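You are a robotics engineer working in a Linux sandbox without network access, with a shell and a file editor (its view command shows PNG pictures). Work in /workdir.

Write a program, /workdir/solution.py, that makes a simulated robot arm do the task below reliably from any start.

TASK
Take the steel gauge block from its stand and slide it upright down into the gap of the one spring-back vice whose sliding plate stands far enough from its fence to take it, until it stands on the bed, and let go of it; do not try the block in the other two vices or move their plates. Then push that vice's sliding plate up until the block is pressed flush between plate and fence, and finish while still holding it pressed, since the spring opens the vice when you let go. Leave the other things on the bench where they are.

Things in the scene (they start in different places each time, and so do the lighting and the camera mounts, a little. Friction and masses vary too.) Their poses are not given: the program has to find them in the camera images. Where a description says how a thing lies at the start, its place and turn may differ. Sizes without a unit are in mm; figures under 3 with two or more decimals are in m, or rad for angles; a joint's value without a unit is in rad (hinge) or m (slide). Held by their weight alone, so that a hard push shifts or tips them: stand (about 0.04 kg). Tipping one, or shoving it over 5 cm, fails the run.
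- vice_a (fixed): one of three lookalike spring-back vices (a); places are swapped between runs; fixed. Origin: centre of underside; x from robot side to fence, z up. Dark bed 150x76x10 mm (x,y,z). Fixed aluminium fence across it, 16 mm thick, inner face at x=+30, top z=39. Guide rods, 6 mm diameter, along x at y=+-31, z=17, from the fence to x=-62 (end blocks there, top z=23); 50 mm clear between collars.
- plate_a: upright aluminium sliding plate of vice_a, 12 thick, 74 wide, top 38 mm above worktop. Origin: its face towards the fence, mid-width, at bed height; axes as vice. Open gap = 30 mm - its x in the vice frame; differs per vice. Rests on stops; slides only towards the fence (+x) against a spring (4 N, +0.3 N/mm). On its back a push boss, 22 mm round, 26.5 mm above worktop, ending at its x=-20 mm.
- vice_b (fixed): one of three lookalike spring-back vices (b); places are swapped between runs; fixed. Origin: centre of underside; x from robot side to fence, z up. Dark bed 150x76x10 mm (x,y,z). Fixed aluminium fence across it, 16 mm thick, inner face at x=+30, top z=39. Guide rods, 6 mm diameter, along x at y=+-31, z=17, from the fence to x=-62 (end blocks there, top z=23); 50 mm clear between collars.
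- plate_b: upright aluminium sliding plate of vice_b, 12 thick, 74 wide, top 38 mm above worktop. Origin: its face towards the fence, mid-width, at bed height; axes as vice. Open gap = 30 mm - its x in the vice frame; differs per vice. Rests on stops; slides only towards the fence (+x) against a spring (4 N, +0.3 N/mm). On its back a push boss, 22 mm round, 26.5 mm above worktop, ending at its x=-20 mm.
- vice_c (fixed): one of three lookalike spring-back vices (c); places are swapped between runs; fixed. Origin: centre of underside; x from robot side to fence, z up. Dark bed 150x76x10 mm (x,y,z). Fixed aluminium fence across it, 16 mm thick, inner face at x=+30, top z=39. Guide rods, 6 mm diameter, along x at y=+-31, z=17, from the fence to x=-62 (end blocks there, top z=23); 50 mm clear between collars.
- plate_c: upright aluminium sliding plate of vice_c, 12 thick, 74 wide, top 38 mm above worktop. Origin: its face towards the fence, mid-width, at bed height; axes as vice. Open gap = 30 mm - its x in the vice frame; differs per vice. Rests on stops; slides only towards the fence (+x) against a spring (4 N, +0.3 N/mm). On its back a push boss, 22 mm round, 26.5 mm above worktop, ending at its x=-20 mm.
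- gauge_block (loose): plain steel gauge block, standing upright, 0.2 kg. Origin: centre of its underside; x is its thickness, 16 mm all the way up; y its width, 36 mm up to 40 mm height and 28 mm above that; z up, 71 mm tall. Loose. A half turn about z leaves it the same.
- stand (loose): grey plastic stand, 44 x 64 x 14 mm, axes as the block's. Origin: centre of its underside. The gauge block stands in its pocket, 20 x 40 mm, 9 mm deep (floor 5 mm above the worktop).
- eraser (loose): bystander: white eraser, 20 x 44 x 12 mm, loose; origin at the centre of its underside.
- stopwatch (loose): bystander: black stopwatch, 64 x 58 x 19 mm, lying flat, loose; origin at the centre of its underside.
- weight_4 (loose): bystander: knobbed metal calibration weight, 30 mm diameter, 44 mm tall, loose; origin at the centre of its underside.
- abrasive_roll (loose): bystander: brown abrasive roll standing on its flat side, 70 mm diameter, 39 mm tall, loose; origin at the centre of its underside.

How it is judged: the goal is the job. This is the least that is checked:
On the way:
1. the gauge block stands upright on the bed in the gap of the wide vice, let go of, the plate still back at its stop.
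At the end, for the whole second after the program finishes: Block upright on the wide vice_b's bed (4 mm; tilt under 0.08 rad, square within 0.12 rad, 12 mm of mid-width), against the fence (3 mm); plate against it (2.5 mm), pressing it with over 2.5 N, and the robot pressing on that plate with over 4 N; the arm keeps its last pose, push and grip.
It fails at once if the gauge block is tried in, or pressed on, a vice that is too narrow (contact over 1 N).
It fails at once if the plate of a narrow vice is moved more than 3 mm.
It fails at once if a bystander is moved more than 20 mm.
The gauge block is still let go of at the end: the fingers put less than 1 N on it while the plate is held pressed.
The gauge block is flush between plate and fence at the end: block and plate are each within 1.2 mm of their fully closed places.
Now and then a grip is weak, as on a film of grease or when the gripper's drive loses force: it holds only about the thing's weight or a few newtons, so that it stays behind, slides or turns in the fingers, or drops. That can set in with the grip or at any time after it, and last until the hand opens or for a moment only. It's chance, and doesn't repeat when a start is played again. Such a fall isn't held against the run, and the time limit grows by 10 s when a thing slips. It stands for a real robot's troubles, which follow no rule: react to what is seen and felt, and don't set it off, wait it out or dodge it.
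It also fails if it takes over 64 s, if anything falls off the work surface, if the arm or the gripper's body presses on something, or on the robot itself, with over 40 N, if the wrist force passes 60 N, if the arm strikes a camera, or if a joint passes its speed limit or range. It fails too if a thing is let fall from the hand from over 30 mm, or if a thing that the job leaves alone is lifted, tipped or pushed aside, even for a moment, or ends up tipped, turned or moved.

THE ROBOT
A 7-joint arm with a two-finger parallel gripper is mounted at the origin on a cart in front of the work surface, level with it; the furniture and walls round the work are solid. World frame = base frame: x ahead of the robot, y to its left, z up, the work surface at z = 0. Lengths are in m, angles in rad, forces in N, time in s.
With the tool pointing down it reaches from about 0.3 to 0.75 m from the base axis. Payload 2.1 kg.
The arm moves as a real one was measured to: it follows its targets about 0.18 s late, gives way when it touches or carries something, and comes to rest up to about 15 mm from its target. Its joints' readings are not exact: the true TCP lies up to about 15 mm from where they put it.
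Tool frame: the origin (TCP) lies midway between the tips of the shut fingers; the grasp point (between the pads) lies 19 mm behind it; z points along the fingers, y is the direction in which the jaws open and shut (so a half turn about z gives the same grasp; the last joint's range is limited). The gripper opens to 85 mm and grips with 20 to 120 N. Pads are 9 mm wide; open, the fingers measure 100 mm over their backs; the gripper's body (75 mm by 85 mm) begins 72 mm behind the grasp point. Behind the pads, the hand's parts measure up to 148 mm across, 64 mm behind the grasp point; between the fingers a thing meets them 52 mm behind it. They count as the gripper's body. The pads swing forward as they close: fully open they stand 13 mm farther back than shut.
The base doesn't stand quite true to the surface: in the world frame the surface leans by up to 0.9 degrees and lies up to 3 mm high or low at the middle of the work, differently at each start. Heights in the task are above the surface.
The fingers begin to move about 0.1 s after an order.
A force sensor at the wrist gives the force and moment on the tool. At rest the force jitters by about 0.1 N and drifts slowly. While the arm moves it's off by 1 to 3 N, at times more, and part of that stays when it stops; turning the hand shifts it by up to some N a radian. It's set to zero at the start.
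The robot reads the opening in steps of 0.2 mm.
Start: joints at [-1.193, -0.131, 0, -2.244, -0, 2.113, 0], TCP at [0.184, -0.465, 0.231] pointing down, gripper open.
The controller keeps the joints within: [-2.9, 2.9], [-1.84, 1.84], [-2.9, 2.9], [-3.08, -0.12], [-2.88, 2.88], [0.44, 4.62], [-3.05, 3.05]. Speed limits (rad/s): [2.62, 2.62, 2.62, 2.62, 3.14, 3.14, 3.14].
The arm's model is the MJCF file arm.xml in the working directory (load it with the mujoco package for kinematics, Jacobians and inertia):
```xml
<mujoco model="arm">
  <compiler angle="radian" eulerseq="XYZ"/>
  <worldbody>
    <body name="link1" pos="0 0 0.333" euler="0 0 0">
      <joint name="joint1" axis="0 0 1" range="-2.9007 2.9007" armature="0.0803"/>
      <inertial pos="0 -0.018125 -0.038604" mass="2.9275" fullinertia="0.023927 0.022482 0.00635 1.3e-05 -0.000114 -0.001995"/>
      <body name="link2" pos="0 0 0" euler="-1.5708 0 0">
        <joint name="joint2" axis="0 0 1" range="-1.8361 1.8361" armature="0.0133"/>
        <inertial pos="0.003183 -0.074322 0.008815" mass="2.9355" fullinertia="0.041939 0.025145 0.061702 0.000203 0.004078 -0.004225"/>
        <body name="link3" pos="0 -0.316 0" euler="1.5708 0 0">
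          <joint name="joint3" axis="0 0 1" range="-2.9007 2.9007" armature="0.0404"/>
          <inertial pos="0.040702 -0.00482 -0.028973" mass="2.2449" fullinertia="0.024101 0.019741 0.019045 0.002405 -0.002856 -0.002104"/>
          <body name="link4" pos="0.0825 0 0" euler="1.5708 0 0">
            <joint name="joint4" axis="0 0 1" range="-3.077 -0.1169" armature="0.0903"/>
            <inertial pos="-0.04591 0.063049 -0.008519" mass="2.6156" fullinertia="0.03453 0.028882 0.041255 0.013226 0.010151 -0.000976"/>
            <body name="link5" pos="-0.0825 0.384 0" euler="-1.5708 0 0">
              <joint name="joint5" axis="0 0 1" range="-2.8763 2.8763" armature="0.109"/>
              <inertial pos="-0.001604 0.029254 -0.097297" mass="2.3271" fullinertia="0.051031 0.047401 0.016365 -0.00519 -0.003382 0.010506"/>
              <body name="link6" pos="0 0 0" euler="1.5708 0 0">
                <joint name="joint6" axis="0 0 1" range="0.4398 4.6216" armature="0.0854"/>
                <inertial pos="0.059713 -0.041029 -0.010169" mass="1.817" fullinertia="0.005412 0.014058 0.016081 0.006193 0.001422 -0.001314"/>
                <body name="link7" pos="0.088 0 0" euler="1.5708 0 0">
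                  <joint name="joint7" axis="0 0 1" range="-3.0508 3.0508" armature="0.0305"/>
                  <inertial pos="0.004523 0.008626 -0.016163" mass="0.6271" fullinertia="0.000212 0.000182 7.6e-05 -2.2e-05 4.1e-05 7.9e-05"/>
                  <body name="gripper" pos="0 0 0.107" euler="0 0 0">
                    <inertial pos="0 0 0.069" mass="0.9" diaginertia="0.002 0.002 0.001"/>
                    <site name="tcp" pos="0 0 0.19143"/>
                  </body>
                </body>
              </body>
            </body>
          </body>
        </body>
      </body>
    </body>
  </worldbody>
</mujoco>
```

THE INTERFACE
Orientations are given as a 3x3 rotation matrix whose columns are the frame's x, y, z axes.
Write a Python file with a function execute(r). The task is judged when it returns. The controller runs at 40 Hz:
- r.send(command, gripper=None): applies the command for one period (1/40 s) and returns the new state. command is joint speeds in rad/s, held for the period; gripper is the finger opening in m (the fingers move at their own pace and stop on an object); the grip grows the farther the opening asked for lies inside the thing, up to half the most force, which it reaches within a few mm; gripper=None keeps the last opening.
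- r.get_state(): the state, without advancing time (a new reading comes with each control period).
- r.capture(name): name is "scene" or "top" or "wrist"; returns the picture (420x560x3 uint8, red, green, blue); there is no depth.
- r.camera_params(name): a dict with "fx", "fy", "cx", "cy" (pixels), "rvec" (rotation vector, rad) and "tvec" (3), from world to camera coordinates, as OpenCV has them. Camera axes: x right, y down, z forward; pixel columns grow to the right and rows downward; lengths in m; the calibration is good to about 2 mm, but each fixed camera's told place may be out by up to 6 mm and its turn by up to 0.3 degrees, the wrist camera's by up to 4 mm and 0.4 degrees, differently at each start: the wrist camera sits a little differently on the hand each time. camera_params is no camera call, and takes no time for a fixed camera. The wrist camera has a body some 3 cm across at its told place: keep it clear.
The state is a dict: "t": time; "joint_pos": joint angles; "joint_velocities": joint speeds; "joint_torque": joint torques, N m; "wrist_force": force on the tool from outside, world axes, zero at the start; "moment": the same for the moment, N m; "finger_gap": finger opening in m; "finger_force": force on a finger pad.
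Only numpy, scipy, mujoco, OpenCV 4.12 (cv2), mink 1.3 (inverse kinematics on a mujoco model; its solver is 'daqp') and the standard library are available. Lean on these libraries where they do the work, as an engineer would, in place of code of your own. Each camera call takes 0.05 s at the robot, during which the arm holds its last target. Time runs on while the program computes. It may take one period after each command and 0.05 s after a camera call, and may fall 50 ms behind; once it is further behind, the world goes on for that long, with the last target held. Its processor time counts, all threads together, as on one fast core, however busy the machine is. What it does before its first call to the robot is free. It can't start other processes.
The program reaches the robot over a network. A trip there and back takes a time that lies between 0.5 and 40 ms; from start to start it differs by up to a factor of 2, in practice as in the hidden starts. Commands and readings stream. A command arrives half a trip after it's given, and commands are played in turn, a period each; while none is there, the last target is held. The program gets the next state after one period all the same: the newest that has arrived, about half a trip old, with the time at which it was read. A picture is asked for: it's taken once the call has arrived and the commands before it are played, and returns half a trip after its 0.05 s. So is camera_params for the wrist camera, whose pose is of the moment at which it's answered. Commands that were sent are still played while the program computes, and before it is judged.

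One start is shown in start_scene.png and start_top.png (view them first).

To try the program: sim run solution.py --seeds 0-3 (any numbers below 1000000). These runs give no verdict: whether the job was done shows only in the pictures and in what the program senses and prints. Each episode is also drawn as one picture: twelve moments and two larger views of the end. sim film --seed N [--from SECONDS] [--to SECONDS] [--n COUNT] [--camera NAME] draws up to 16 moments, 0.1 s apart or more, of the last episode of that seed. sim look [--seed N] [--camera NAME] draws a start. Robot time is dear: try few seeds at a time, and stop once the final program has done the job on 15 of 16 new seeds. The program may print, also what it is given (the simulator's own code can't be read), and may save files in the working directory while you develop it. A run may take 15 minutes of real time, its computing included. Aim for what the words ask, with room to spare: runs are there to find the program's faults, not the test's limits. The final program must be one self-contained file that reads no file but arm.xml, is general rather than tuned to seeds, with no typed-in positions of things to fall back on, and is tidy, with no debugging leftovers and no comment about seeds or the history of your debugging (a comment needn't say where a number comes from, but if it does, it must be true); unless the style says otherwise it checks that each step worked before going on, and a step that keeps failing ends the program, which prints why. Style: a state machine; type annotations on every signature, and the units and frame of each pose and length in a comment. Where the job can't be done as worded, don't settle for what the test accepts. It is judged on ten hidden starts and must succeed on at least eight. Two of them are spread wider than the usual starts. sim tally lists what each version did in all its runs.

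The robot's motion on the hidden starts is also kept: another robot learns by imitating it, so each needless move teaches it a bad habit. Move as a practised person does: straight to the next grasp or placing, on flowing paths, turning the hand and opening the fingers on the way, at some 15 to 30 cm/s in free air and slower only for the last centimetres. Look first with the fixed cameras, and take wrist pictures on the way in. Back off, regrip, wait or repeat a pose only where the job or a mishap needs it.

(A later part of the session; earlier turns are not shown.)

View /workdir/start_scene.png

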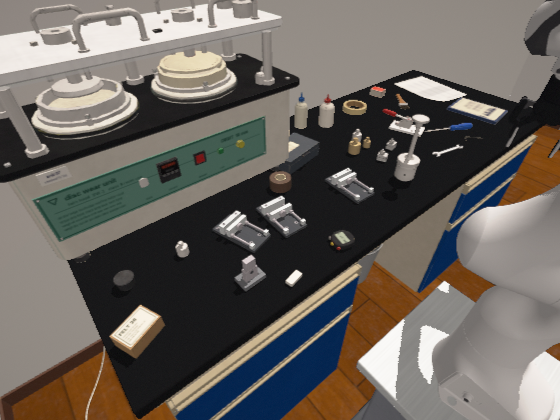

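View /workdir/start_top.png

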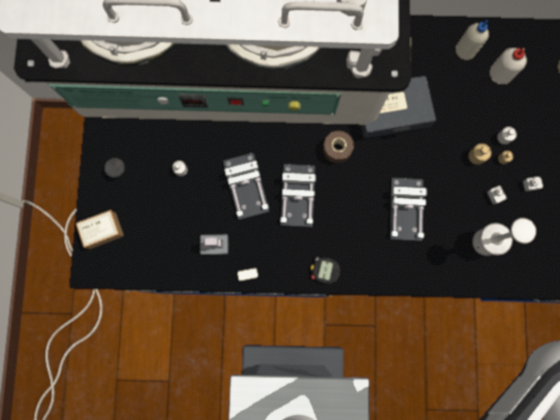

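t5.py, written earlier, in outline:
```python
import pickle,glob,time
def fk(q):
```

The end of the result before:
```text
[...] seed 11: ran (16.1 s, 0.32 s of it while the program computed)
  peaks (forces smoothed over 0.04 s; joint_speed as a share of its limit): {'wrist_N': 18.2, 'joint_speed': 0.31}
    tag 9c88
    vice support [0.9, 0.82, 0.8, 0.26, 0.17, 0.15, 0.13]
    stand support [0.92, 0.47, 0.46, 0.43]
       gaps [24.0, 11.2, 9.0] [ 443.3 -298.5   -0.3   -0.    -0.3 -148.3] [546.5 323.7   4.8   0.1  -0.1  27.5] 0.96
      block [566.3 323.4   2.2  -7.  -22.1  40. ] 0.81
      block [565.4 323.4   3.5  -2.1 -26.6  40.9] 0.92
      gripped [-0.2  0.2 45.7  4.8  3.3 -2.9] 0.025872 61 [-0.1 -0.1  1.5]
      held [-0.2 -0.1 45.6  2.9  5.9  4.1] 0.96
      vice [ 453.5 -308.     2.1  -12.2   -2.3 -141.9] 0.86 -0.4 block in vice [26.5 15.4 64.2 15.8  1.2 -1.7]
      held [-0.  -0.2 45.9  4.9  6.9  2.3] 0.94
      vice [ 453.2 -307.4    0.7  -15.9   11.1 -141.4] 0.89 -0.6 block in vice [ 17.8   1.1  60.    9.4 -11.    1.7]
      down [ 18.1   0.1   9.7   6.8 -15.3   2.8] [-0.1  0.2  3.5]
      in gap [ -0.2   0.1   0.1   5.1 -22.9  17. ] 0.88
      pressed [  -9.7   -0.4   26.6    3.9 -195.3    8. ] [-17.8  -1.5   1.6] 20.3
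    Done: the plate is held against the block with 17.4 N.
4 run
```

```bash
cd /workdir; cat > drop.sh <<'E'
# usage: drop.sh seed seconds-after-grip
cat dev.py > drop_$1.py; cat >> drop_$1.py <<F

def _TAMPER(s,g):
    if g is not None and abs(g-0.016)<1e-6 and not hasattr(s,'k'): s.k=len(s.log)
    if hasattr(s,'k') and 0<=len(s.log)-s.k-int($2*40)<7: return 0.031
    return g
F
sim run drop_$1.py --seeds $1 | grep -v -e printed -e support
E
sh drop.sh 9 1.45; sh drop.sh 12 1.3; sh drop.sh 10 4.0
```

```text
seed 9: ran (27.23 s, 0.92 s of it while the program computed)
  peaks (forces smoothed over 0.04 s; joint_speed as a share of its limit): {'wrist_N': 18.01, 'joint_speed': 0.39}
    tag f56d
    [0.00] SURVEY
       gaps [24.0, 10.8, 9.2] [ 504.6 -125.6   -0.1   -0.2    0.1  168. ] [462.2 343.2   4.9   0.3  -0.4 380.5] 0.95
    [0.00] APPROACH
      block [464.1 338.8   3.4  -7.5  -0.8 399.5] 0.91
    [3.92] GRASP
      block [463.  339.    6.7  -4.2  -3.7 408.6] 0.74
      gripped [ 0.3  0.7 45.4  2.8  2.2 -9.6] 0.025696 61 [-0.7  1.3 -0.2]
    [5.62] LIFT
    [6.12] CARRY
      weak at 6.8 1.2364749982953072
    7.0 s: the block slipped out of the fingers
    [7.05] LOOK_BELOW
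    [8.30] SEARCH_BENCH
      change 5.552925936857995 0.10914236669156087 0.4750000000000002 0.23999999999998256
      fallen [0.94, 0.94, 0.94, 0.73, 0.94, 0.94, 0.3, 0.3, 0.28, 0.33, 0.27, 0.33, 0.39, 0.36, 0.42, 0.4, 0.38, 0.44]
      found [471.7 230.5  -3.7 -18.1   0.9 387.2] 0.9354838709677419 0.017981171670395202
    [14.75] APPROACH
      block [471.5 230.   -2.  -20.8   0.6 383.5] 0.97
    [15.80] GRASP
      block [471.4 231.5  -0.9 -16.4  -2.4 391.1] 0.97
      gripped [-0.  -0.2 45.6  3.6  2.2 -7.1] 0.025872 61 [-0.5  1.1 -0.2]
    [17.50] LIFT
    [18.00] CARRY
      held [ 0.4 -0.1 44.8  3.4  4.5 -1.1] 0.96
      vice [ 502.1 -135.5    3.4  -17.7   17.8  173.9] 0.91 -0.3 block in vice [ 21.8   6.3  64.8  16.2 -19.5  -2.7]
    [19.82] INSERT
      held [-0.2 -0.1 44.8  3.7 -4.7  1.3] 0.94
      vice [ 501.7 -135.4    2.8  -20.9   33.   174.2] 0.92 -0.7 block in vice [16.7  3.1 60.   9.  -5.9  0.2]
      down [18.4 -0.   9.2  1.8 -8.1 -2.8] [-0.3  0.2  3.9]
    [21.88] RELEASE
      in gap [  1.   -0.1  -0.5  -3.6 -20.9   8.1] 0.87
    [22.10] REACH_BOSS
    [23.25] PRESS
      pressed [  -9.3   -0.5   26.8    4.  -195.1    7.2] [-16.4  -7.2   2. ] 20.7
    Done: the plate is held against the block with 17.5 N.
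seed 9 drawn, picture: /workdir/pics/film_16_9.png
1 run
seed 12: stopped at 29.98 s: the arm or the gripper's body pressed on something with over 40 N (arm wrist1 on rotary_tester_c14) (29.98 s, 0.91 s of it while the program computed)
  peaks (forces smoothed over 0.04 s; joint_speed as a share of its limit): {'wrist_N': 10.84, 'joint_speed': 0.58}
    tag 0fa0
    [0.00] SURVEY
       gaps [24.0, 11.2, 9.2] [ 545.4   33.2   -0.1   -0.    -0.4 -155.9] [481.3 350.4   4.8   0.6  -0.3  50.8] 0.95
    [0.00] APPROACH
      block [491.1 343.    4.  -11.9 -23.4  79.9] 0.91
    [3.92] GRASP
      block [490.2 344.2   4.7 -13.4 -25.9  73.8] 0.89
      gripped [ 0.4  0.6 45.2 -2.1  1.6  6.1] 0.025872 61 [ 0.1 -0.3 -1.5]
    [5.62] LIFT
    [6.12] CARRY
      weak at 6.65 0.9797495417296886
    6.9 s: the block slipped out of the fingers
    [6.90] LOOK_BELOW
    [8.15] SEARCH_BENCH
      change 6.355914135691066 0.11551565746471035 0.4925000000000002 0.2424999999999825
      fallen [0.53, 0.21, 0.23, 0.39, 0.19, 0.34, 0.39, 0.37, 0.38, 0.46, 0.53, 0.38, 0.95, 0.76, 0.95, 0.76, 0.77, 0.95]
      found [ 494.2  268.    15.5 1559.1  111.1  144.2] 0.9457364341085271 1.5612713352458159
    [14.88] PICK_FALLEN
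      lying [ 488.1  267.5   16.5 1563.1  112.3  143.3] 1.0 3
    [20.69] STAND_UP
      stood [ -0.1  -3.1   7.3 -14.    1.2   0.6]
    [26.07] APPROACH
      block [ 573.1  246.7   -0.3  -18.7   -3.8 1904.3] 1.0
    [29.24] GRASP
      block [ 587.6  266.8   -7.   -11.   -13.8 1904.4] 0.24
seed 12 drawn, picture: /workdir/pics/film_17_12.png
1 run
seed 10: ran (15.2 s, 0.42 s of it while the program computed)
  peaks (forces smoothed over 0.04 s; joint_speed as a share of its limit): {'wrist_N': 18.15, 'joint_speed': 0.32}
    tag b69c
    [0.00] SURVEY
       gaps [24.2, 11.2, 9.0] [510.9 -36.8  -0.1  -0.1   0.  139.4] [ 497.   308.     5.     1.     1.3 -314.3] 0.95
    [0.00] APPROACH
      block [ 505.5  300.8   10.8   -3.1   -9.3 -303.7] 0.84
    [3.84] GRASP
      block [ 504.8  301.7   10.9   -3.2   -9.  -301.7] 0.84
      gripped [ 1.   1.1 45.4 -1.  -1.  -2.5] 0.025872 62 [-0.1 -0.5 -0.5]
    [5.55] LIFT
    [6.05] CARRY
      held [ 1.   0.1 45.8  5.   2.  -4.7] 0.97
      vice [516.8 -47.    4.4  -9.2  10.7 140.6] 0.91 -0.1 block in vice [ 19.5   2.2  70.5  12.4 -13.7   7.1]
    [7.80] INSERT
      held [ 1.  -0.  46.   7.   1.7 -8.5] 0.96
      vice [517.  -46.8   4.1 -10.5  14.8 140.7] 0.95 -0.2 block in vice [17.2  1.9 60.6  7.6 -3.6  6.9]
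      weak at 9.375 0.9960185922682285
      down [ 20.5  -0.7  17.1   1.6 -11.6   3.7] [0.1 0.3 6. ]
      held [ 1.7 -0.5 52.9  9.4 54.  -3.7] 0.85
    [9.70] RELEASE
      in gap [  0.7  -0.8  -0.9  -4.4 -13.3 -42.6] 0.86
    [10.00] REACH_BOSS
    [11.15] PRESS
      pressed [  -9.9   -0.3   26.6    5.2 -189.3    6.5] [-16.7  -6.4   2.3] 22.8
    Done: the plate is held against the block with 17.5 N.
seed 10 drawn, picture: /workdir/pics/film_18_10.png
1 run
```

View /workdir/pics/film_17_12.png

```bash
cd /workdir; python - <<'E'
from t5 import *
log,pics=pickle.load(open('data/run_0fa0.pkl','rb'))
for c,g,s in log[::14]:
    if s['t']>14: print(f"{s['t']:.2f}",fk(s['joint_pos'])[:3,3]*1e3,s['wrist_force'],round(s['finger_gap']*1e3,1),s['joint_pos'])
E
```

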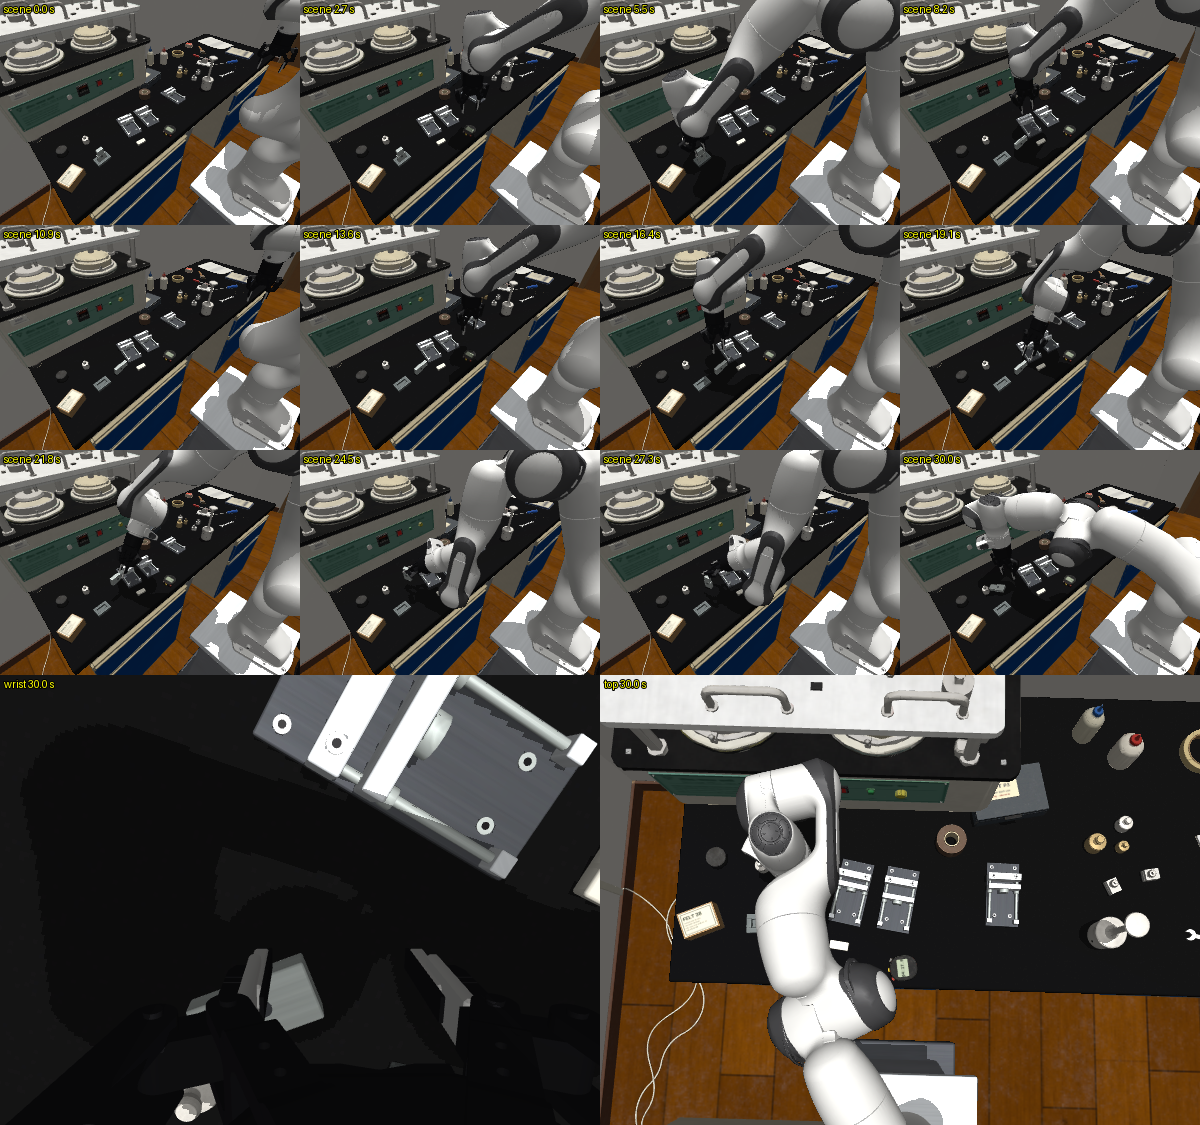

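```text
14.25 [486.2 181.8 133.4] [ 2.6 -1.8  0.8] 56.0 [ 0.4  0.1 -0.  -2.3  0.   2.4  0.1]
14.60 [511.2 237.3 123.2] [0.9 0.7 0.2] 56.0 [ 0.4  0.2 -0.  -2.1  0.   2.3  0. ]
15.64 [511.6 239.3 124.2] [ 0.4 -0.5 -0. ] 53.5 [ 0.4  0.2 -0.  -2.1  0.   2.3  0. ]
15.99 [510.7 236.2 121.9] [0.6 0.9 0.5] 40.0 [ 0.4  0.2 -0.  -2.1  0.   2.3  0. ]
16.34 [510.4 225.5 110.2] [1.1 0.4 1.3] 40.0 [ 0.4  0.2 -0.  -2.1  0.2  2.3  0.2]
16.69 [509.4 214.6 100.1] [ 1.4 -1.7  0.7] 40.0 [ 0.3  0.3 -0.  -2.1  0.3  2.2  0.4]
17.04 [508.2 204.5  88.5] [ 0.9 -1.9  0.2] 40.0 [ 0.2  0.3 -0.  -2.1  0.5  2.2  0.5]
17.39 [507.7 193.8  78.8] [-0.5  0.4  0.6] 40.0 [ 0.2  0.3 -0.  -2.1  0.6  2.2  0.7]
17.74 [507.3 183.7  67.3] [-1.5 -1.2 -1. ] 40.0 [ 0.1  0.3 -0.  -2.2  0.8  2.3  0.8]
18.09 [507.9 180.6  65.2] [-0.5  0.3  0.2] 40.0 [ 0.1  0.3 -0.  -2.2  0.9  2.3  0.8]
18.49 [506.1 179.9  64.4] [-0.4  0.7  0.3] 40.0 [ 0.1  0.3 -0.  -2.2  0.9  2.3  0.8]
18.84 [501.7 185.4  57.8] [0.2 0.6 1. ] 40.0 [ 0.1  0.3 -0.  -2.2  0.9  2.3  0.8]
19.19 [498.7 194.7  42.8] [-0.8  1.  -0.1] 40.0 [ 0.1  0.3  0.  -2.2  0.9  2.3  0.8]
19.54 [496.7 204.5  29.8] [-1. -0.  0.] 40.0 [ 0.2  0.4  0.  -2.2  1.   2.4  0.8]
19.89 [496.3 213.7  15.8] [-0.2  0.1 -0.4] 40.0 [ 0.2  0.4  0.  -2.2  1.   2.4  0.8]
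20.24 [495.9 218.3  10.1] [0.4 0.1 0.6] 40.0 [ 0.2  0.4  0.  -2.2  1.   2.4  0.7]
20.59 [496.2 218.8   9. ] [ 1.2  1.4 -0.1] 15.5 [ 0.2  0.4  0.  -2.2  1.   2.4  0.7]
20.94 [496.8 219.    9.4] [-0.4  0.9 -2.5] 13.9 [ 0.2  0.4  0.  -2.2  1.   2.4  0.7]
21.29 [499.9 220.   33.1] [-1.  -0.2 -2.4] 13.9 [ 0.2  0.4  0.  -2.2  1.   2.4  0.8]
21.64 [499.  219.8  87.1] [-1.1 -1.7 -0.1] 13.9 [ 0.2  0.2  0.  -2.3  0.9  2.3  0.9]
21.99 [499.5 222.4 122.4] [-0.4  1.7 -1.1] 13.9 [ 0.2  0.2  0.  -2.3  0.8  2.3  0.9]
22.34 [512.9 228.3 127. ] [-2.  -1.3 -1.9] 13.9 [ 0.3  0.1  0.  -2.3  0.7  2.5  0.8]
22.69 [526.7 233.4 126.1] [-0.1  0.9 -3. ] 13.9 [ 0.4  0.1  0.  -2.4  0.5  2.7  0.7]
23.04 [538.7 238.9 127.6] [ 0.6  0.2 -1.8] 13.9 [ 0.4  0.1  0.  -2.5  0.4  3.   0.6]
23.39 [548.9 244.9 124.9] [ 0.4 -0.8 -3.1] 13.9 [ 0.6  0.1 -0.1 -2.6 -0.   3.2  0.7]
23.74 [564.7 260.7 133.7] [ 0.5 -0.4 -1. ] 13.9 [ 0.6  0.2 -0.1 -2.6  0.2  3.5  0.3]
24.09 [574.4 250.8 117.6] [-1.2  0.2 -3.7] 13.9 [ 0.5  0.4 -0.  -2.6  0.2  3.9 -0. ]
24.44 [582.7 255.  115.6] [ 1.  -0.3 -0.7] 13.9 [ 0.5  0.4 -0.  -2.6  0.1  4.  -0. ]
24.79 [577.5 255.5  80. ] [ 0.2  0.8 -1.7] 13.9 [ 0.5  0.5 -0.  -2.5  0.1  4.  -0. ]
25.14 [580.4 256.9  77.4] [ 0.4 -0.1 -2.4] 13.9 [ 0.5  0.6 -0.  -2.5  0.1  4.  -0. ]
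25.49 [579.1 257.6  64.3] [-0.3 -1.3 -1.2] 13.9 [ 0.5  0.6 -0.  -2.5  0.1  4.1 -0. ]
25.84 [580.7 258.2  55.8] [-0.6 -0.4  2.6] 13.9 [ 0.5  0.6 -0.  -2.5  0.1  4.1  0. ]
26.19 [580.2 260.5  54.2] [ 1.5 -0.5  0.9] 42.2 [ 0.5  0.6 -0.  -2.5  0.1  4.1  0. ]
26.54 [578.5 260.6  66.2] [ 1.  -0.2  0.3] 56.0 [ 0.5  0.6 -0.  -2.5  0.1  4.1  0. ]
26.89 [571.3 254.9 101.9] [ 1.3 -0.9  1.4] 56.0 [ 0.5  0.5 -0.  -2.6  0.1  4.  -0. ]
27.24 [565.9 253.  125. ] [0.  0.1 0.3] 56.0 [ 0.5  0.4 -0.  -2.6  0.1  3.9 -0. ]
27.59 [565.3 254.  126.5] [-2.5  0.1 -0.2] 56.0 [ 0.4  0.3 -0.  -2.6 -0.1  3.7 -0.1]
27.94 [572.9 259.  137.8] [ 0.1 -2.3  0.7] 56.0 [ 0.2  0.2  0.  -2.5 -0.7  3.5  0.2]
28.29 [562.8 318.7 158.7] [ 0.6 -0.7  1.5] 56.0 [ 0.2  0.3  0.  -2.3 -1.4  3.5  0.7]
28.64 [543.  352.8 160.1] [0.7 2.3 0. ] 56.0 [ 0.3  0.4 -0.  -1.9 -2.   3.7  1.1]
28.99 [506.4 274.7  73.4] [ 0.1 -0.9  0.7] 56.0 [ 0.4  0.7 -0.2 -1.5 -2.5  4.1  1.4]
29.39 [500.1 187.6  58.2] [-0.3 -1.6  2.1] 56.0 [ 0.5  1.  -0.4 -1.1 -2.8  4.5  1.5]
29.74 [578.7 279.5 130.7] [0.  2.7 6.4] 56.0 [ 0.6  1.1 -0.4 -0.7 -2.8  4.5  1.5]
```

```bash
cd /workdir; cat > t8.py <<'E'
import sys
exec(open('solution.py').read())
np.set_printoptions(precision=2,suppress=True,linewidth=200)
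class Kin:
    def __init__(s): s.q=np.array([-1.193,-.131,0,-2.244,0,2.113,0]);s.t=0;s.g=.056;s.Q=[];s.w=.026
    def camera_params(s,n): return None
    def get_state(s): return dict(t=s.t,joint_pos=s.q,joint_velocities=np.zeros(7),wrist_force=np.zeros(3),finger_gap=s.g,finger_force=60)
    def send(s,c,g=None):
        s.q=s.arm.history[LAG-1];s.t+=.025;s.Q.append(s.q)
        if g is not None: s.g=g+.01 if g<.02 else g
        return s.get_state()
m=mujoco.MjModel.from_xml_path('arm.xml');D=mujoco.MjData(m)
rs=np.random.RandomState(0);w5=float(sys.argv[1]);out=[]
for i in range(48):
    r=Kin();j=Job(r);r.arm=j.arm
    if w5: j.arm.elbow_task.set_cost([0,0,.01,0,w5,0,0])
    p=np.array([rs.uniform(.42,.62),rs.uniform(-.25,.35),.008]);yaw=i/48*2*np.pi
    sp=np.array([rs.uniform(.53,.62),p[1]+rs.uniform(-.1,.1),0])
    j.block=pose_of(p,UP*yaw)@pose_of(turn=(0,np.pi/2,0))@pose_of(-UP*.035);j.top=j.landmarks=j.stand=None
    j.look=lambda:(None,None);j.sight_block=lambda:True;locate=lambda v,s,g,o:Fit(g,1,0);find_free_spot=lambda *a:sp
    j.arm.move(outward(p)@hand_at((.01,0,.125)));j.arm.play();r.Q=[]
    try: j.pick_fallen();j.stand_up();j.approach()
    except JobFailed as e: print(i,p,'refused');continue
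    Q=np.array(r.Q);X=[]
    for q in Q:
        D.qpos[:]=q;mujoco.mj_kinematics(m,D);R=D.site_xmat[0].reshape(3,3);c=D.site_xpos[0]+R@[-.066,.016,-.172]
        X.append([max(D.xpos[5:,0].max(),c[0]),-c[2],-D.xpos[4:,2].min()])
    o=np.r_[np.abs(np.max(X,0)),np.abs(np.diff(Q,axis=0)).max()*40,np.abs(Q).max(0)[[2,3,4,5,6]],np.abs(Q[-1,[2,4]]),len(Q)/40];out.append(o)
    if o[3]>1.7 or o[-2]>.3 or o[0]>.69 or o[1]<.03 or o[8]>2.9: print(i,p,o)
print('w5',w5,'xmax camz linkz speed q3 q4 q5 q6 q7 endq3 endq5 T\n',np.max(out,0),'\n',np.min(out,0))
E
export OMP_NUM_THREADS=1; for w in .005 .01 .02; do python t8.py $w > o$w.txt & done; wait; cat o.*.txt; rm o.*.txt
```

```text
0 [0.53 0.18 0.01] [ 0.71  0.05  0.09  2.07  0.1   2.67  0.11  4.4   0.23  0.    0.   11.65]
1 [0.5  0.14 0.01] [ 0.68  0.05  0.09  5.07  0.21  2.69  0.25  4.41  0.16  0.    0.   11.55]
2 [ 0.61 -0.02  0.01] refused
3 [0.53 0.31 0.01] [ 0.7   0.05  0.09  8.41  0.35  2.77  0.37  4.48  0.36  0.    0.   11.55]
4 [0.42 0.25 0.01] [ 0.62  0.08  0.14  1.94  0.03  2.46  0.03  4.    0.03  0.    0.   11.53]
5 [0.62 0.23 0.01] refused
6 [0.44 0.13 0.01] [ 0.61  0.08  0.14  4.67  0.07  2.75  0.2   4.22  0.28  0.    0.   11.7 ]
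7 [ 0.52 -0.    0.01] [ 0.66  0.08  0.14  2.52  0.06  2.84  0.37  4.29  0.54  0.    0.   12.15]
8 [0.51 0.09 0.01] [ 0.63  0.08  0.14  5.54  0.07  2.87  0.35  4.33  0.51  0.    0.   12.1 ]
9 [0.54 0.12 0.01] [ 0.63  0.08  0.14  2.    0.06  2.61  0.38  4.11  0.59  0.    0.   12.22]
10 [0.49 0.01 0.01] [ 0.59  0.08  0.14 10.38  0.59  2.71  0.61  4.19  0.68  0.    0.   12.7 ]
11 [0.55 0.15 0.01] [ 0.6   0.08  0.14 20.82  1.19  2.83  0.86  4.29  0.76  0.    0.   12.53]
12 [ 0.48 -0.03  0.01] [ 0.58  0.08  0.15 11.25  0.81  2.68  2.82  3.22  2.94  0.    0.   13.12]
13 [ 0.62 -0.19  0.01] [ 0.66  0.08  0.13  8.44  0.53  2.68  0.93  4.17  1.16  0.    0.   13.75]
14 [ 0.55 -0.1   0.01] [ 0.58  0.08  0.13 10.28  0.65  2.73  1.1   4.2   1.04  0.    0.   13.75]
15 [ 0.45 -0.18  0.01] [ 0.59  0.08  0.13  5.48  0.37  2.69  1.65  4.08  1.1   0.    0.   14.3 ]
16 [ 0.46 -0.03  0.01] [ 0.6   0.08  0.14  7.74  0.49  2.72  1.42  4.15  1.01  0.    0.   14.  ]
17 [ 0.59 -0.19  0.01] [ 0.65  0.11  0.14  3.76  0.15  2.38  1.65  2.87  2.23  0.    0.01 14.47]
18 [0.62 0.11 0.01] [ 0.63  0.08  0.13  9.24  0.6   2.71  1.15  4.19  1.2   0.    0.   14.07]
19 [ 0.48 -0.18  0.01] [ 0.58  0.11  0.14  8.15  0.12  2.75  2.41  3.12  2.65  0.    0.01 14.5 ]
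20 [ 0.48 -0.    0.01] [ 0.61  0.11  0.14  5.02  0.08  2.78  2.07  2.96  2.6   0.    0.01 14.4 ]
21 [ 0.53 -0.09  0.01] [ 0.61  0.11  0.14  9.23  0.19  2.69  2.46  3.16  2.59  0.    0.01 14.55]
22 [0.54 0.31 0.01] [ 0.56  0.08  0.13  4.93  0.42  2.53  1.39  4.06  1.28  0.    0.   14.25]
23 [0.45 0.18 0.01] [ 0.65  0.11  0.14  5.13  0.1   2.78  2.09  3.01  2.61  0.    0.01 14.55]
24 [ 0.54 -0.24  0.01] [ 0.73  0.11  0.14  5.39  0.17  2.5   2.03  2.99  2.38  0.    0.01 14.43]
25 [ 0.56 -0.09  0.01] [ 0.66  0.11  0.14  7.45  0.14  2.63  2.3   3.12  2.5   0.    0.01 14.57]
26 [0.47 0.1  0.01] [ 0.67  0.11  0.14 27.88  1.29  3.02  2.69  4.39  2.99  0.55  2.69 14.57]
27 [0.46 0.32 0.01] [ 0.71  0.11  0.14  9.3   0.21  2.61  2.42  3.13  2.51  0.    0.01 14.5 ]
28 [ 0.56 -0.07  0.01] [ 0.68  0.11  0.14  3.62  0.12  2.52  1.72  2.86  2.37  0.    0.01 14.47]
29 [0.6  0.1  0.01] [ 0.65  0.11  0.14  4.61  0.13  2.44  1.86  2.94  2.31  0.    0.01 14.5 ]
30 [0.57 0.05 0.01] [ 0.66  0.11  0.14  3.37  0.13  2.5   1.64  2.83  2.35  0.    0.01 14.5 ]
31 [0.5  0.11 0.01] [ 0.58  0.11  0.14  3.54  0.08  2.64  1.74  2.85  2.47  0.    0.01 14.45]
32 [ 0.55 -0.08  0.01] [ 0.58  0.08  0.13  9.28  0.56  2.72  1.05  4.2   1.02  0.    0.   13.62]
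33 [ 0.45 -0.07  0.01] [ 0.58  0.08  0.14 10.98  0.63  2.76  1.02  4.22  0.85  0.    0.   13.43]
34 [0.53 0.14 0.01] [ 0.58  0.08  0.13 10.29  0.56  2.69  1.2   4.18  1.16  0.    0.   13.8 ]
35 [ 0.6  -0.03  0.01] [ 0.63  0.08  0.14 13.35  0.75  2.79  0.73  4.25  0.96  0.    0.   13.25]
36 [0.58 0.17 0.01] [ 0.63  0.08  0.13  8.67  0.52  2.71  0.88  4.19  1.05  0.    0.   13.6 ]
37 [0.56 0.35 0.01] [ 0.63  0.08  0.13  3.16  0.24  2.43  0.89  3.98  1.19  0.    0.   13.75]
38 [0.45 0.12 0.01] [ 0.54  0.08  0.14 13.14  0.71  2.78  0.79  4.25  0.77  0.    0.   13.07]
39 [0.58 0.09 0.01] [ 0.67  0.08  0.15 12.67  1.08  2.61  2.82  3.2   2.94  0.    0.   12.62]
40 [0.56 0.02 0.01] [ 0.67  0.08  0.14  8.09  0.47  2.69  0.5   4.18  0.66  0.    0.   12.4 ]
41 [0.62 0.26 0.01] refused
42 [ 0.57 -0.15  0.01] [ 0.69  0.05  0.09  6.61  0.33  2.64  0.33  4.38  0.49  0.    0.   11.78]
43 [ 0.46 -0.24  0.01] [ 0.64  0.08  0.14  1.95  0.03  2.5   0.07  4.03  0.11  0.    0.   11.55]
44 [0.49 0.31 0.01] [ 0.69  0.08  0.15 12.46  0.71  2.45  2.82  3.23  2.86  0.    0.   12.3 ]
45 [0.45 0.12 0.01] [ 0.66  0.08  0.14  7.56  0.15  2.75  0.27  4.22  0.37  0.    0.   11.85]
46 [0.61 0.12 0.01] refused
47 [ 0.57 -0.06  0.01] refused
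w5 0.005 xmax camz linkz speed q3 q4 q5 q6 q7 endq3 endq5 T
 [ 0.73  0.11  0.15 27.88  1.29  3.02  2.82  4.48  2.99  0.55  2.69 14.57] 
 [ 0.54  0.05  0.09  1.94  0.03  2.38  0.03  2.83  0.03  0.    0.   11.53]
0 [0.53 0.18 0.01] [ 0.71  0.05  0.09  2.07  0.09  2.67  0.09  4.4   0.24  0.    0.   11.65]
1 [0.5  0.14 0.01] [ 0.68  0.05  0.09  2.92  0.16  2.69  0.14  4.41  0.09  0.    0.   11.55]
2 [ 0.61 -0.02  0.01] refused
3 [0.53 0.31 0.01] [ 0.7   0.05  0.09  3.93  0.27  2.77  0.17  4.48  0.2   0.    0.   11.55]
4 [0.42 0.25 0.01] [ 0.62  0.08  0.14  1.94  0.03  2.46  0.02  4.    0.02  0.    0.   11.53]
5 [0.62 0.23 0.01] refused
6 [0.44 0.13 0.01] [ 0.61  0.08  0.14  2.95  0.09  2.75  0.18  4.22  0.29  0.    0.   11.7 ]
7 [ 0.52 -0.    0.01] [ 0.66  0.08  0.14  2.21  0.19  2.84  0.32  4.29  0.57  0.    0.   12.15]
8 [0.51 0.09 0.01] [ 0.63  0.08  0.14  2.93  0.18  2.87  0.31  4.33  0.54  0.    0.   12.1 ]
9 [0.54 0.12 0.01] [ 0.63  0.08  0.14  2.    0.2   2.61  0.32  4.11  0.63  0.    0.   12.22]
10 [0.49 0.01 0.01] [ 0.59  0.08  0.14  6.34  0.54  2.71  0.51  4.18  0.7   0.    0.   12.7 ]
11 [0.55 0.15 0.01] [ 0.6   0.08  0.14 19.72  0.99  2.83  0.6   4.29  0.76  0.    0.   12.53]
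12 [ 0.48 -0.03  0.01] [ 0.58  0.08  0.15 12.33  0.8   2.68  2.82  3.23  2.9   0.    0.   13.12]
13 [ 0.62 -0.19  0.01] [ 0.66  0.08  0.13  4.52  0.67  2.68  0.71  4.17  1.31  0.    0.   13.78]
14 [ 0.55 -0.1   0.01] [ 0.58  0.08  0.13  6.46  0.98  2.73  0.92  4.2   1.38  0.    0.   13.78]
15 [ 0.45 -0.18  0.01] [ 0.59  0.08  0.13  4.34  0.37  2.68  1.62  4.08  1.2   0.    0.   14.3 ]
16 [ 0.46 -0.03  0.01] [ 0.6   0.08  0.13  5.07  0.46  2.73  1.38  4.15  1.02  0.    0.   14.03]
17 [ 0.59 -0.19  0.01] [ 0.68  0.11  0.14 57.07  1.73  2.48  2.36  4.56  2.99  0.86  2.35 14.47]
18 [0.62 0.11 0.01] [ 0.63  0.08  0.13  5.53  0.94  2.71  0.89  4.19  1.61  0.    0.   14.07]
19 [ 0.48 -0.18  0.01] [ 0.58  0.11  0.14  8.92  1.24  2.76  2.34  3.14  2.54  0.    0.01 14.5 ]
20 [ 0.48 -0.    0.01] [ 0.61  0.11  0.14  5.35  0.44  2.79  2.05  2.98  2.58  0.    0.01 14.4 ]
21 [ 0.53 -0.09  0.01] [ 0.61  0.11  0.14  9.65  1.25  2.7   2.35  3.16  2.44  0.    0.01 14.55]
22 [0.54 0.31 0.01] [ 0.56  0.08  0.13  9.52  1.2   2.53  1.17  4.05  1.94  0.    0.   14.25]
23 [0.45 0.18 0.01] [ 0.65  0.11  0.14 11.51  1.29  2.81  2.07  3.05  2.58  0.    0.01 14.55]
24 [ 0.54 -0.24  0.01] [ 0.73  0.11  0.14  5.42  1.11  2.51  2.    3.02  2.34  0.    0.   14.43]
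25 [ 0.56 -0.09  0.01] [ 0.66  0.11  0.14 11.18  1.26  2.63  2.23  3.12  2.37  0.    0.01 14.57]
26 [0.47 0.1  0.01] [ 0.66  0.11  0.14 25.51  1.62  3.02  2.11  4.56  2.99  1.2   2.11 14.57]
27 [0.46 0.32 0.01] [ 0.71  0.11  0.14  8.88  1.1   2.62  2.3   3.15  2.34  0.    0.   14.5 ]
28 [ 0.56 -0.07  0.01] [ 0.68  0.11  0.14 10.12  1.25  2.52  1.68  2.91  2.36  0.    0.01 14.47]
29 [0.6  0.1  0.01] [ 0.65  0.11  0.14  8.81  1.23  2.45  1.83  3.    2.3   0.    0.01 14.53]
30 [0.57 0.05 0.01] [ 0.66  0.11  0.14  9.14  1.23  2.5   1.58  2.9   2.34  0.    0.01 14.5 ]
31 [0.5  0.11 0.01] [ 0.58  0.11  0.14  3.5   0.4   2.64  1.72  2.85  2.46  0.    0.01 14.45]
32 [ 0.55 -0.08  0.01] [ 0.58  0.08  0.13  5.6   0.89  2.72  0.88  4.2   1.27  0.    0.   13.65]
33 [ 0.45 -0.07  0.01] [ 0.58  0.08  0.14  6.97  0.57  2.76  0.94  4.22  0.85  0.    0.   13.45]
34 [0.53 0.14 0.01] [ 0.58  0.08  0.13 18.61  1.39  2.69  1.03  4.18  1.61  0.    0.   13.82]
35 [ 0.6  -0.03  0.01] [ 0.63  0.08  0.14 10.34  0.68  2.79  0.6   4.25  1.01  0.    0.   13.28]
36 [0.58 0.17 0.01] [ 0.63  0.08  0.13  5.03  0.58  2.71  0.71  4.19  1.12  0.    0.   13.62]
37 [0.56 0.35 0.01] [ 0.63  0.08  0.13  1.93  0.63  2.43  0.67  3.98  1.32  0.    0.   13.78]
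38 [0.45 0.12 0.01] [ 0.54  0.08  0.14  9.78  0.67  2.78  0.7   4.24  0.77  0.    0.   13.07]
39 [0.58 0.09 0.01] [ 0.67  0.08  0.15 12.74  1.08  2.61  2.82  3.23  2.92  0.    0.   12.62]
40 [0.56 0.02 0.01] [ 0.67  0.08  0.14  4.29  0.43  2.7   0.37  4.17  0.7   0.    0.   12.4 ]
41 [0.62 0.26 0.01] refused
42 [ 0.57 -0.15  0.01] [ 0.69  0.05  0.09  2.92  0.28  2.64  0.15  4.38  0.4   0.    0.   11.78]
43 [ 0.46 -0.24  0.01] [ 0.64  0.08  0.14  1.95  0.03  2.5   0.06  4.03  0.12  0.    0.   11.55]
44 [0.49 0.31 0.01] [ 0.69  0.08  0.14  5.38  0.56  2.61  0.36  4.11  0.72  0.    0.   12.3 ]
45 [0.45 0.12 0.01] [ 0.66  0.08  0.14  5.62  0.13  2.75  0.24  4.22  0.38  0.    0.   11.85]
46 [0.61 0.12 0.01] refused
47 [ 0.57 -0.06  0.01] refused
w5 0.01 xmax camz linkz speed q3 q4 q5 q6 q7 endq3 endq5 T
 [ 0.73  0.11  0.15 57.07  1.73  3.02  2.82  4.56  2.99  1.2   2.35 14.57] 
 [ 0.54  0.05  0.09  1.93  0.03  2.43  0.02  2.85  0.02  0.    0.   11.53]
0 [0.53 0.18 0.01] [ 0.71  0.05  0.09  2.07  0.12  2.67  0.06  4.4   0.26  0.    0.   11.65]
1 [0.5  0.14 0.01] [ 0.68  0.05  0.09  2.08  0.17  2.69  0.08  4.41  0.1   0.    0.   11.55]
2 [ 0.61 -0.02  0.01] refused
3 [0.53 0.31 0.01] [ 0.7   0.05  0.09  2.33  0.26  2.77  0.07  4.48  0.12  0.    0.   11.55]
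4 [0.42 0.25 0.01] [ 0.62  0.08  0.14  1.94  0.03  2.46  0.01  4.    0.01  0.    0.   11.53]
5 [0.62 0.23 0.01] refused
6 [0.44 0.13 0.01] [ 0.61  0.08  0.14  2.1   0.22  2.75  0.13  4.22  0.33  0.    0.   11.7 ]
7 [ 0.52 -0.    0.01] [ 0.66  0.08  0.14  2.19  0.42  2.84  0.22  4.29  0.66  0.    0.   12.15]
8 [0.51 0.09 0.01] [ 0.63  0.08  0.14  2.23  0.39  2.87  0.22  4.33  0.62  0.    0.   12.1 ]
9 [0.54 0.12 0.01] [ 0.63  0.08  0.14  2.    0.43  2.61  0.19  4.11  0.72  0.    0.   12.22]
10 [0.49 0.01 0.01] [ 0.59  0.08  0.14  4.38  0.7   2.71  0.43  4.17  0.86  0.    0.   12.7 ]
11 [0.55 0.15 0.01] [ 0.6   0.08  0.14 14.56  0.96  2.84  0.3   4.28  0.88  0.    0.   12.53]
12 [ 0.48 -0.03  0.01] [ 0.58  0.08  0.14 25.15  1.7   2.75  0.4   4.21  1.25  0.    0.   13.12]
13 [ 0.62 -0.19  0.01] [ 0.66  0.08  0.14  2.46  1.01  2.69  0.19  4.16  1.6   0.    0.   13.78]
14 [ 0.55 -0.1   0.01] [ 0.58  0.08  0.14  6.25  1.35  2.73  0.34  4.19  1.62  0.    0.   13.78]
15 [ 0.45 -0.18  0.01] [ 0.58  0.08  0.14 39.97  1.73  2.79  1.43  4.07  2.01  0.    0.   14.28]
16 [ 0.46 -0.03  0.01] [ 0.6   0.08  0.14 33.69  1.86  2.76  1.21  4.14  1.81  0.    0.   14.  ]
17 [ 0.59 -0.19  0.01] [ 0.67  0.11  0.14 64.74  2.22  2.54  2.03  4.56  2.99  1.47  1.81 14.47]
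18 [0.62 0.11 0.01] [ 0.63  0.08  0.14  3.01  1.17  2.71  0.21  4.18  1.79  0.    0.   14.07]
19 [ 0.48 -0.18  0.01] [ 0.58  0.11  0.14 16.57  2.12  2.97  0.84  3.76  1.61  0.01  0.   14.5 ]
20 [ 0.48 -0.    0.01] [ 0.61  0.11  0.14 34.33  2.05  2.98  1.25  3.57  1.59  0.01  0.01 14.4 ]
21 [ 0.53 -0.09  0.01] [ 0.61  0.11  0.14 24.59  1.33  2.78  2.21  3.27  2.23  0.01  0.   14.57]
22 [0.54 0.31 0.01] [ 0.56  0.08  0.14  1.95  1.22  2.54  0.23  4.05  2.    0.    0.   14.25]
23 [0.45 0.18 0.01] [ 0.64  0.11  0.15  5.01  2.04  2.99  0.49  3.58  1.58  2.    0.49 14.55]
24 [ 0.54 -0.24  0.01] [ 0.64  0.11  0.14 59.2   2.15  2.71  2.45  4.56  2.99  1.19  2.03 14.43]
25 [ 0.56 -0.09  0.01] [ 0.66  0.11  0.14 57.91  2.    2.81  2.04  4.56  2.99  1.27  2.04 14.57]
26 [0.47 0.1  0.01] [ 0.65  0.11  0.14 40.95  2.2   3.02  2.01  4.56  2.99  1.83  2.01 14.57]
27 [0.46 0.32 0.01] [  0.65   0.21   0.2  141.09   2.84   2.82   2.82   4.05   2.99   2.84   2.82  14.5 ]
28 [ 0.56 -0.07  0.01] [ 0.66  0.11  0.14 58.45  1.96  2.68  2.07  4.56  2.99  1.21  2.07 14.47]
29 [0.6  0.1  0.01] [ 0.68  0.11  0.14 56.93  1.88  2.63  2.11  4.56  2.99  1.15  2.11 14.5 ]
30 [0.57 0.05 0.01] [ 0.68  0.11  0.14 55.52  1.85  2.64  2.1   4.56  2.99  1.17  2.1  14.5 ]
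31 [0.5  0.11 0.01] [ 0.6   0.11  0.14 38.48  1.86  2.83  1.95  4.56  2.99  1.44  1.95 14.45]
32 [ 0.55 -0.08  0.01] [ 0.58  0.08  0.14  8.22  1.32  2.73  0.42  4.19  1.57  0.    0.   13.65]
33 [ 0.45 -0.07  0.01] [ 0.58  0.08  0.14 27.91  1.91  2.76  0.73  4.21  1.47  0.    0.   13.43]
34 [0.53 0.14 0.01] [ 0.58  0.08  0.14  7.78  1.4   2.7   0.36  4.17  1.72  0.    0.   13.82]
35 [ 0.6  -0.03  0.01] [ 0.63  0.08  0.14  5.9   0.87  2.79  0.37  4.24  1.26  0.    0.   13.28]
36 [0.58 0.17 0.01] [ 0.63  0.08  0.14  2.77  1.05  2.71  0.28  4.18  1.46  0.    0.   13.62]
37 [0.56 0.35 0.01] [ 0.63  0.08  0.14  1.91  0.95  2.43  0.18  3.97  1.6   0.    0.   13.78]
38 [0.45 0.12 0.01] [ 0.54  0.08  0.14 26.94  1.84  2.78  0.41  4.24  1.18  0.    0.   13.07]
39 [0.58 0.09 0.01] [ 0.67  0.08  0.14  7.47  0.8   2.8   0.25  4.26  1.    0.    0.   12.62]
40 [0.56 0.02 0.01] [ 0.67  0.08  0.14  3.01  0.49  2.7   0.24  4.17  0.81  0.    0.   12.4 ]
41 [0.62 0.26 0.01] refused
42 [ 0.57 -0.15  0.01] [ 0.69  0.05  0.09  2.05  0.27  2.64  0.08  4.38  0.43  0.    0.   11.78]
43 [ 0.46 -0.24  0.01] [ 0.64  0.08  0.14  1.95  0.07  2.5   0.04  4.03  0.13  0.    0.   11.55]
44 [0.49 0.31 0.01] [ 0.69  0.08  0.14  2.64  0.55  2.61  0.2   4.1   0.83  0.    0.   12.3 ]
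45 [0.45 0.12 0.01] [ 0.66  0.08  0.14  2.11  0.29  2.75  0.18  4.22  0.44  0.    0.   11.85]
46 [0.61 0.12 0.01] refused
47 [ 0.57 -0.06  0.01] refused
w5 0.02 xmax camz linkz speed q3 q4 q5 q6 q7 endq3 endq5 T
 [  0.71   0.21   0.2  141.09   2.84   3.02   2.82   4.56   2.99   2.84   2.82  14.57] 
 [ 0.54  0.05  0.09  1.91  0.03  2.43  0.01  3.27  0.01  0.    0.   11.53]
```

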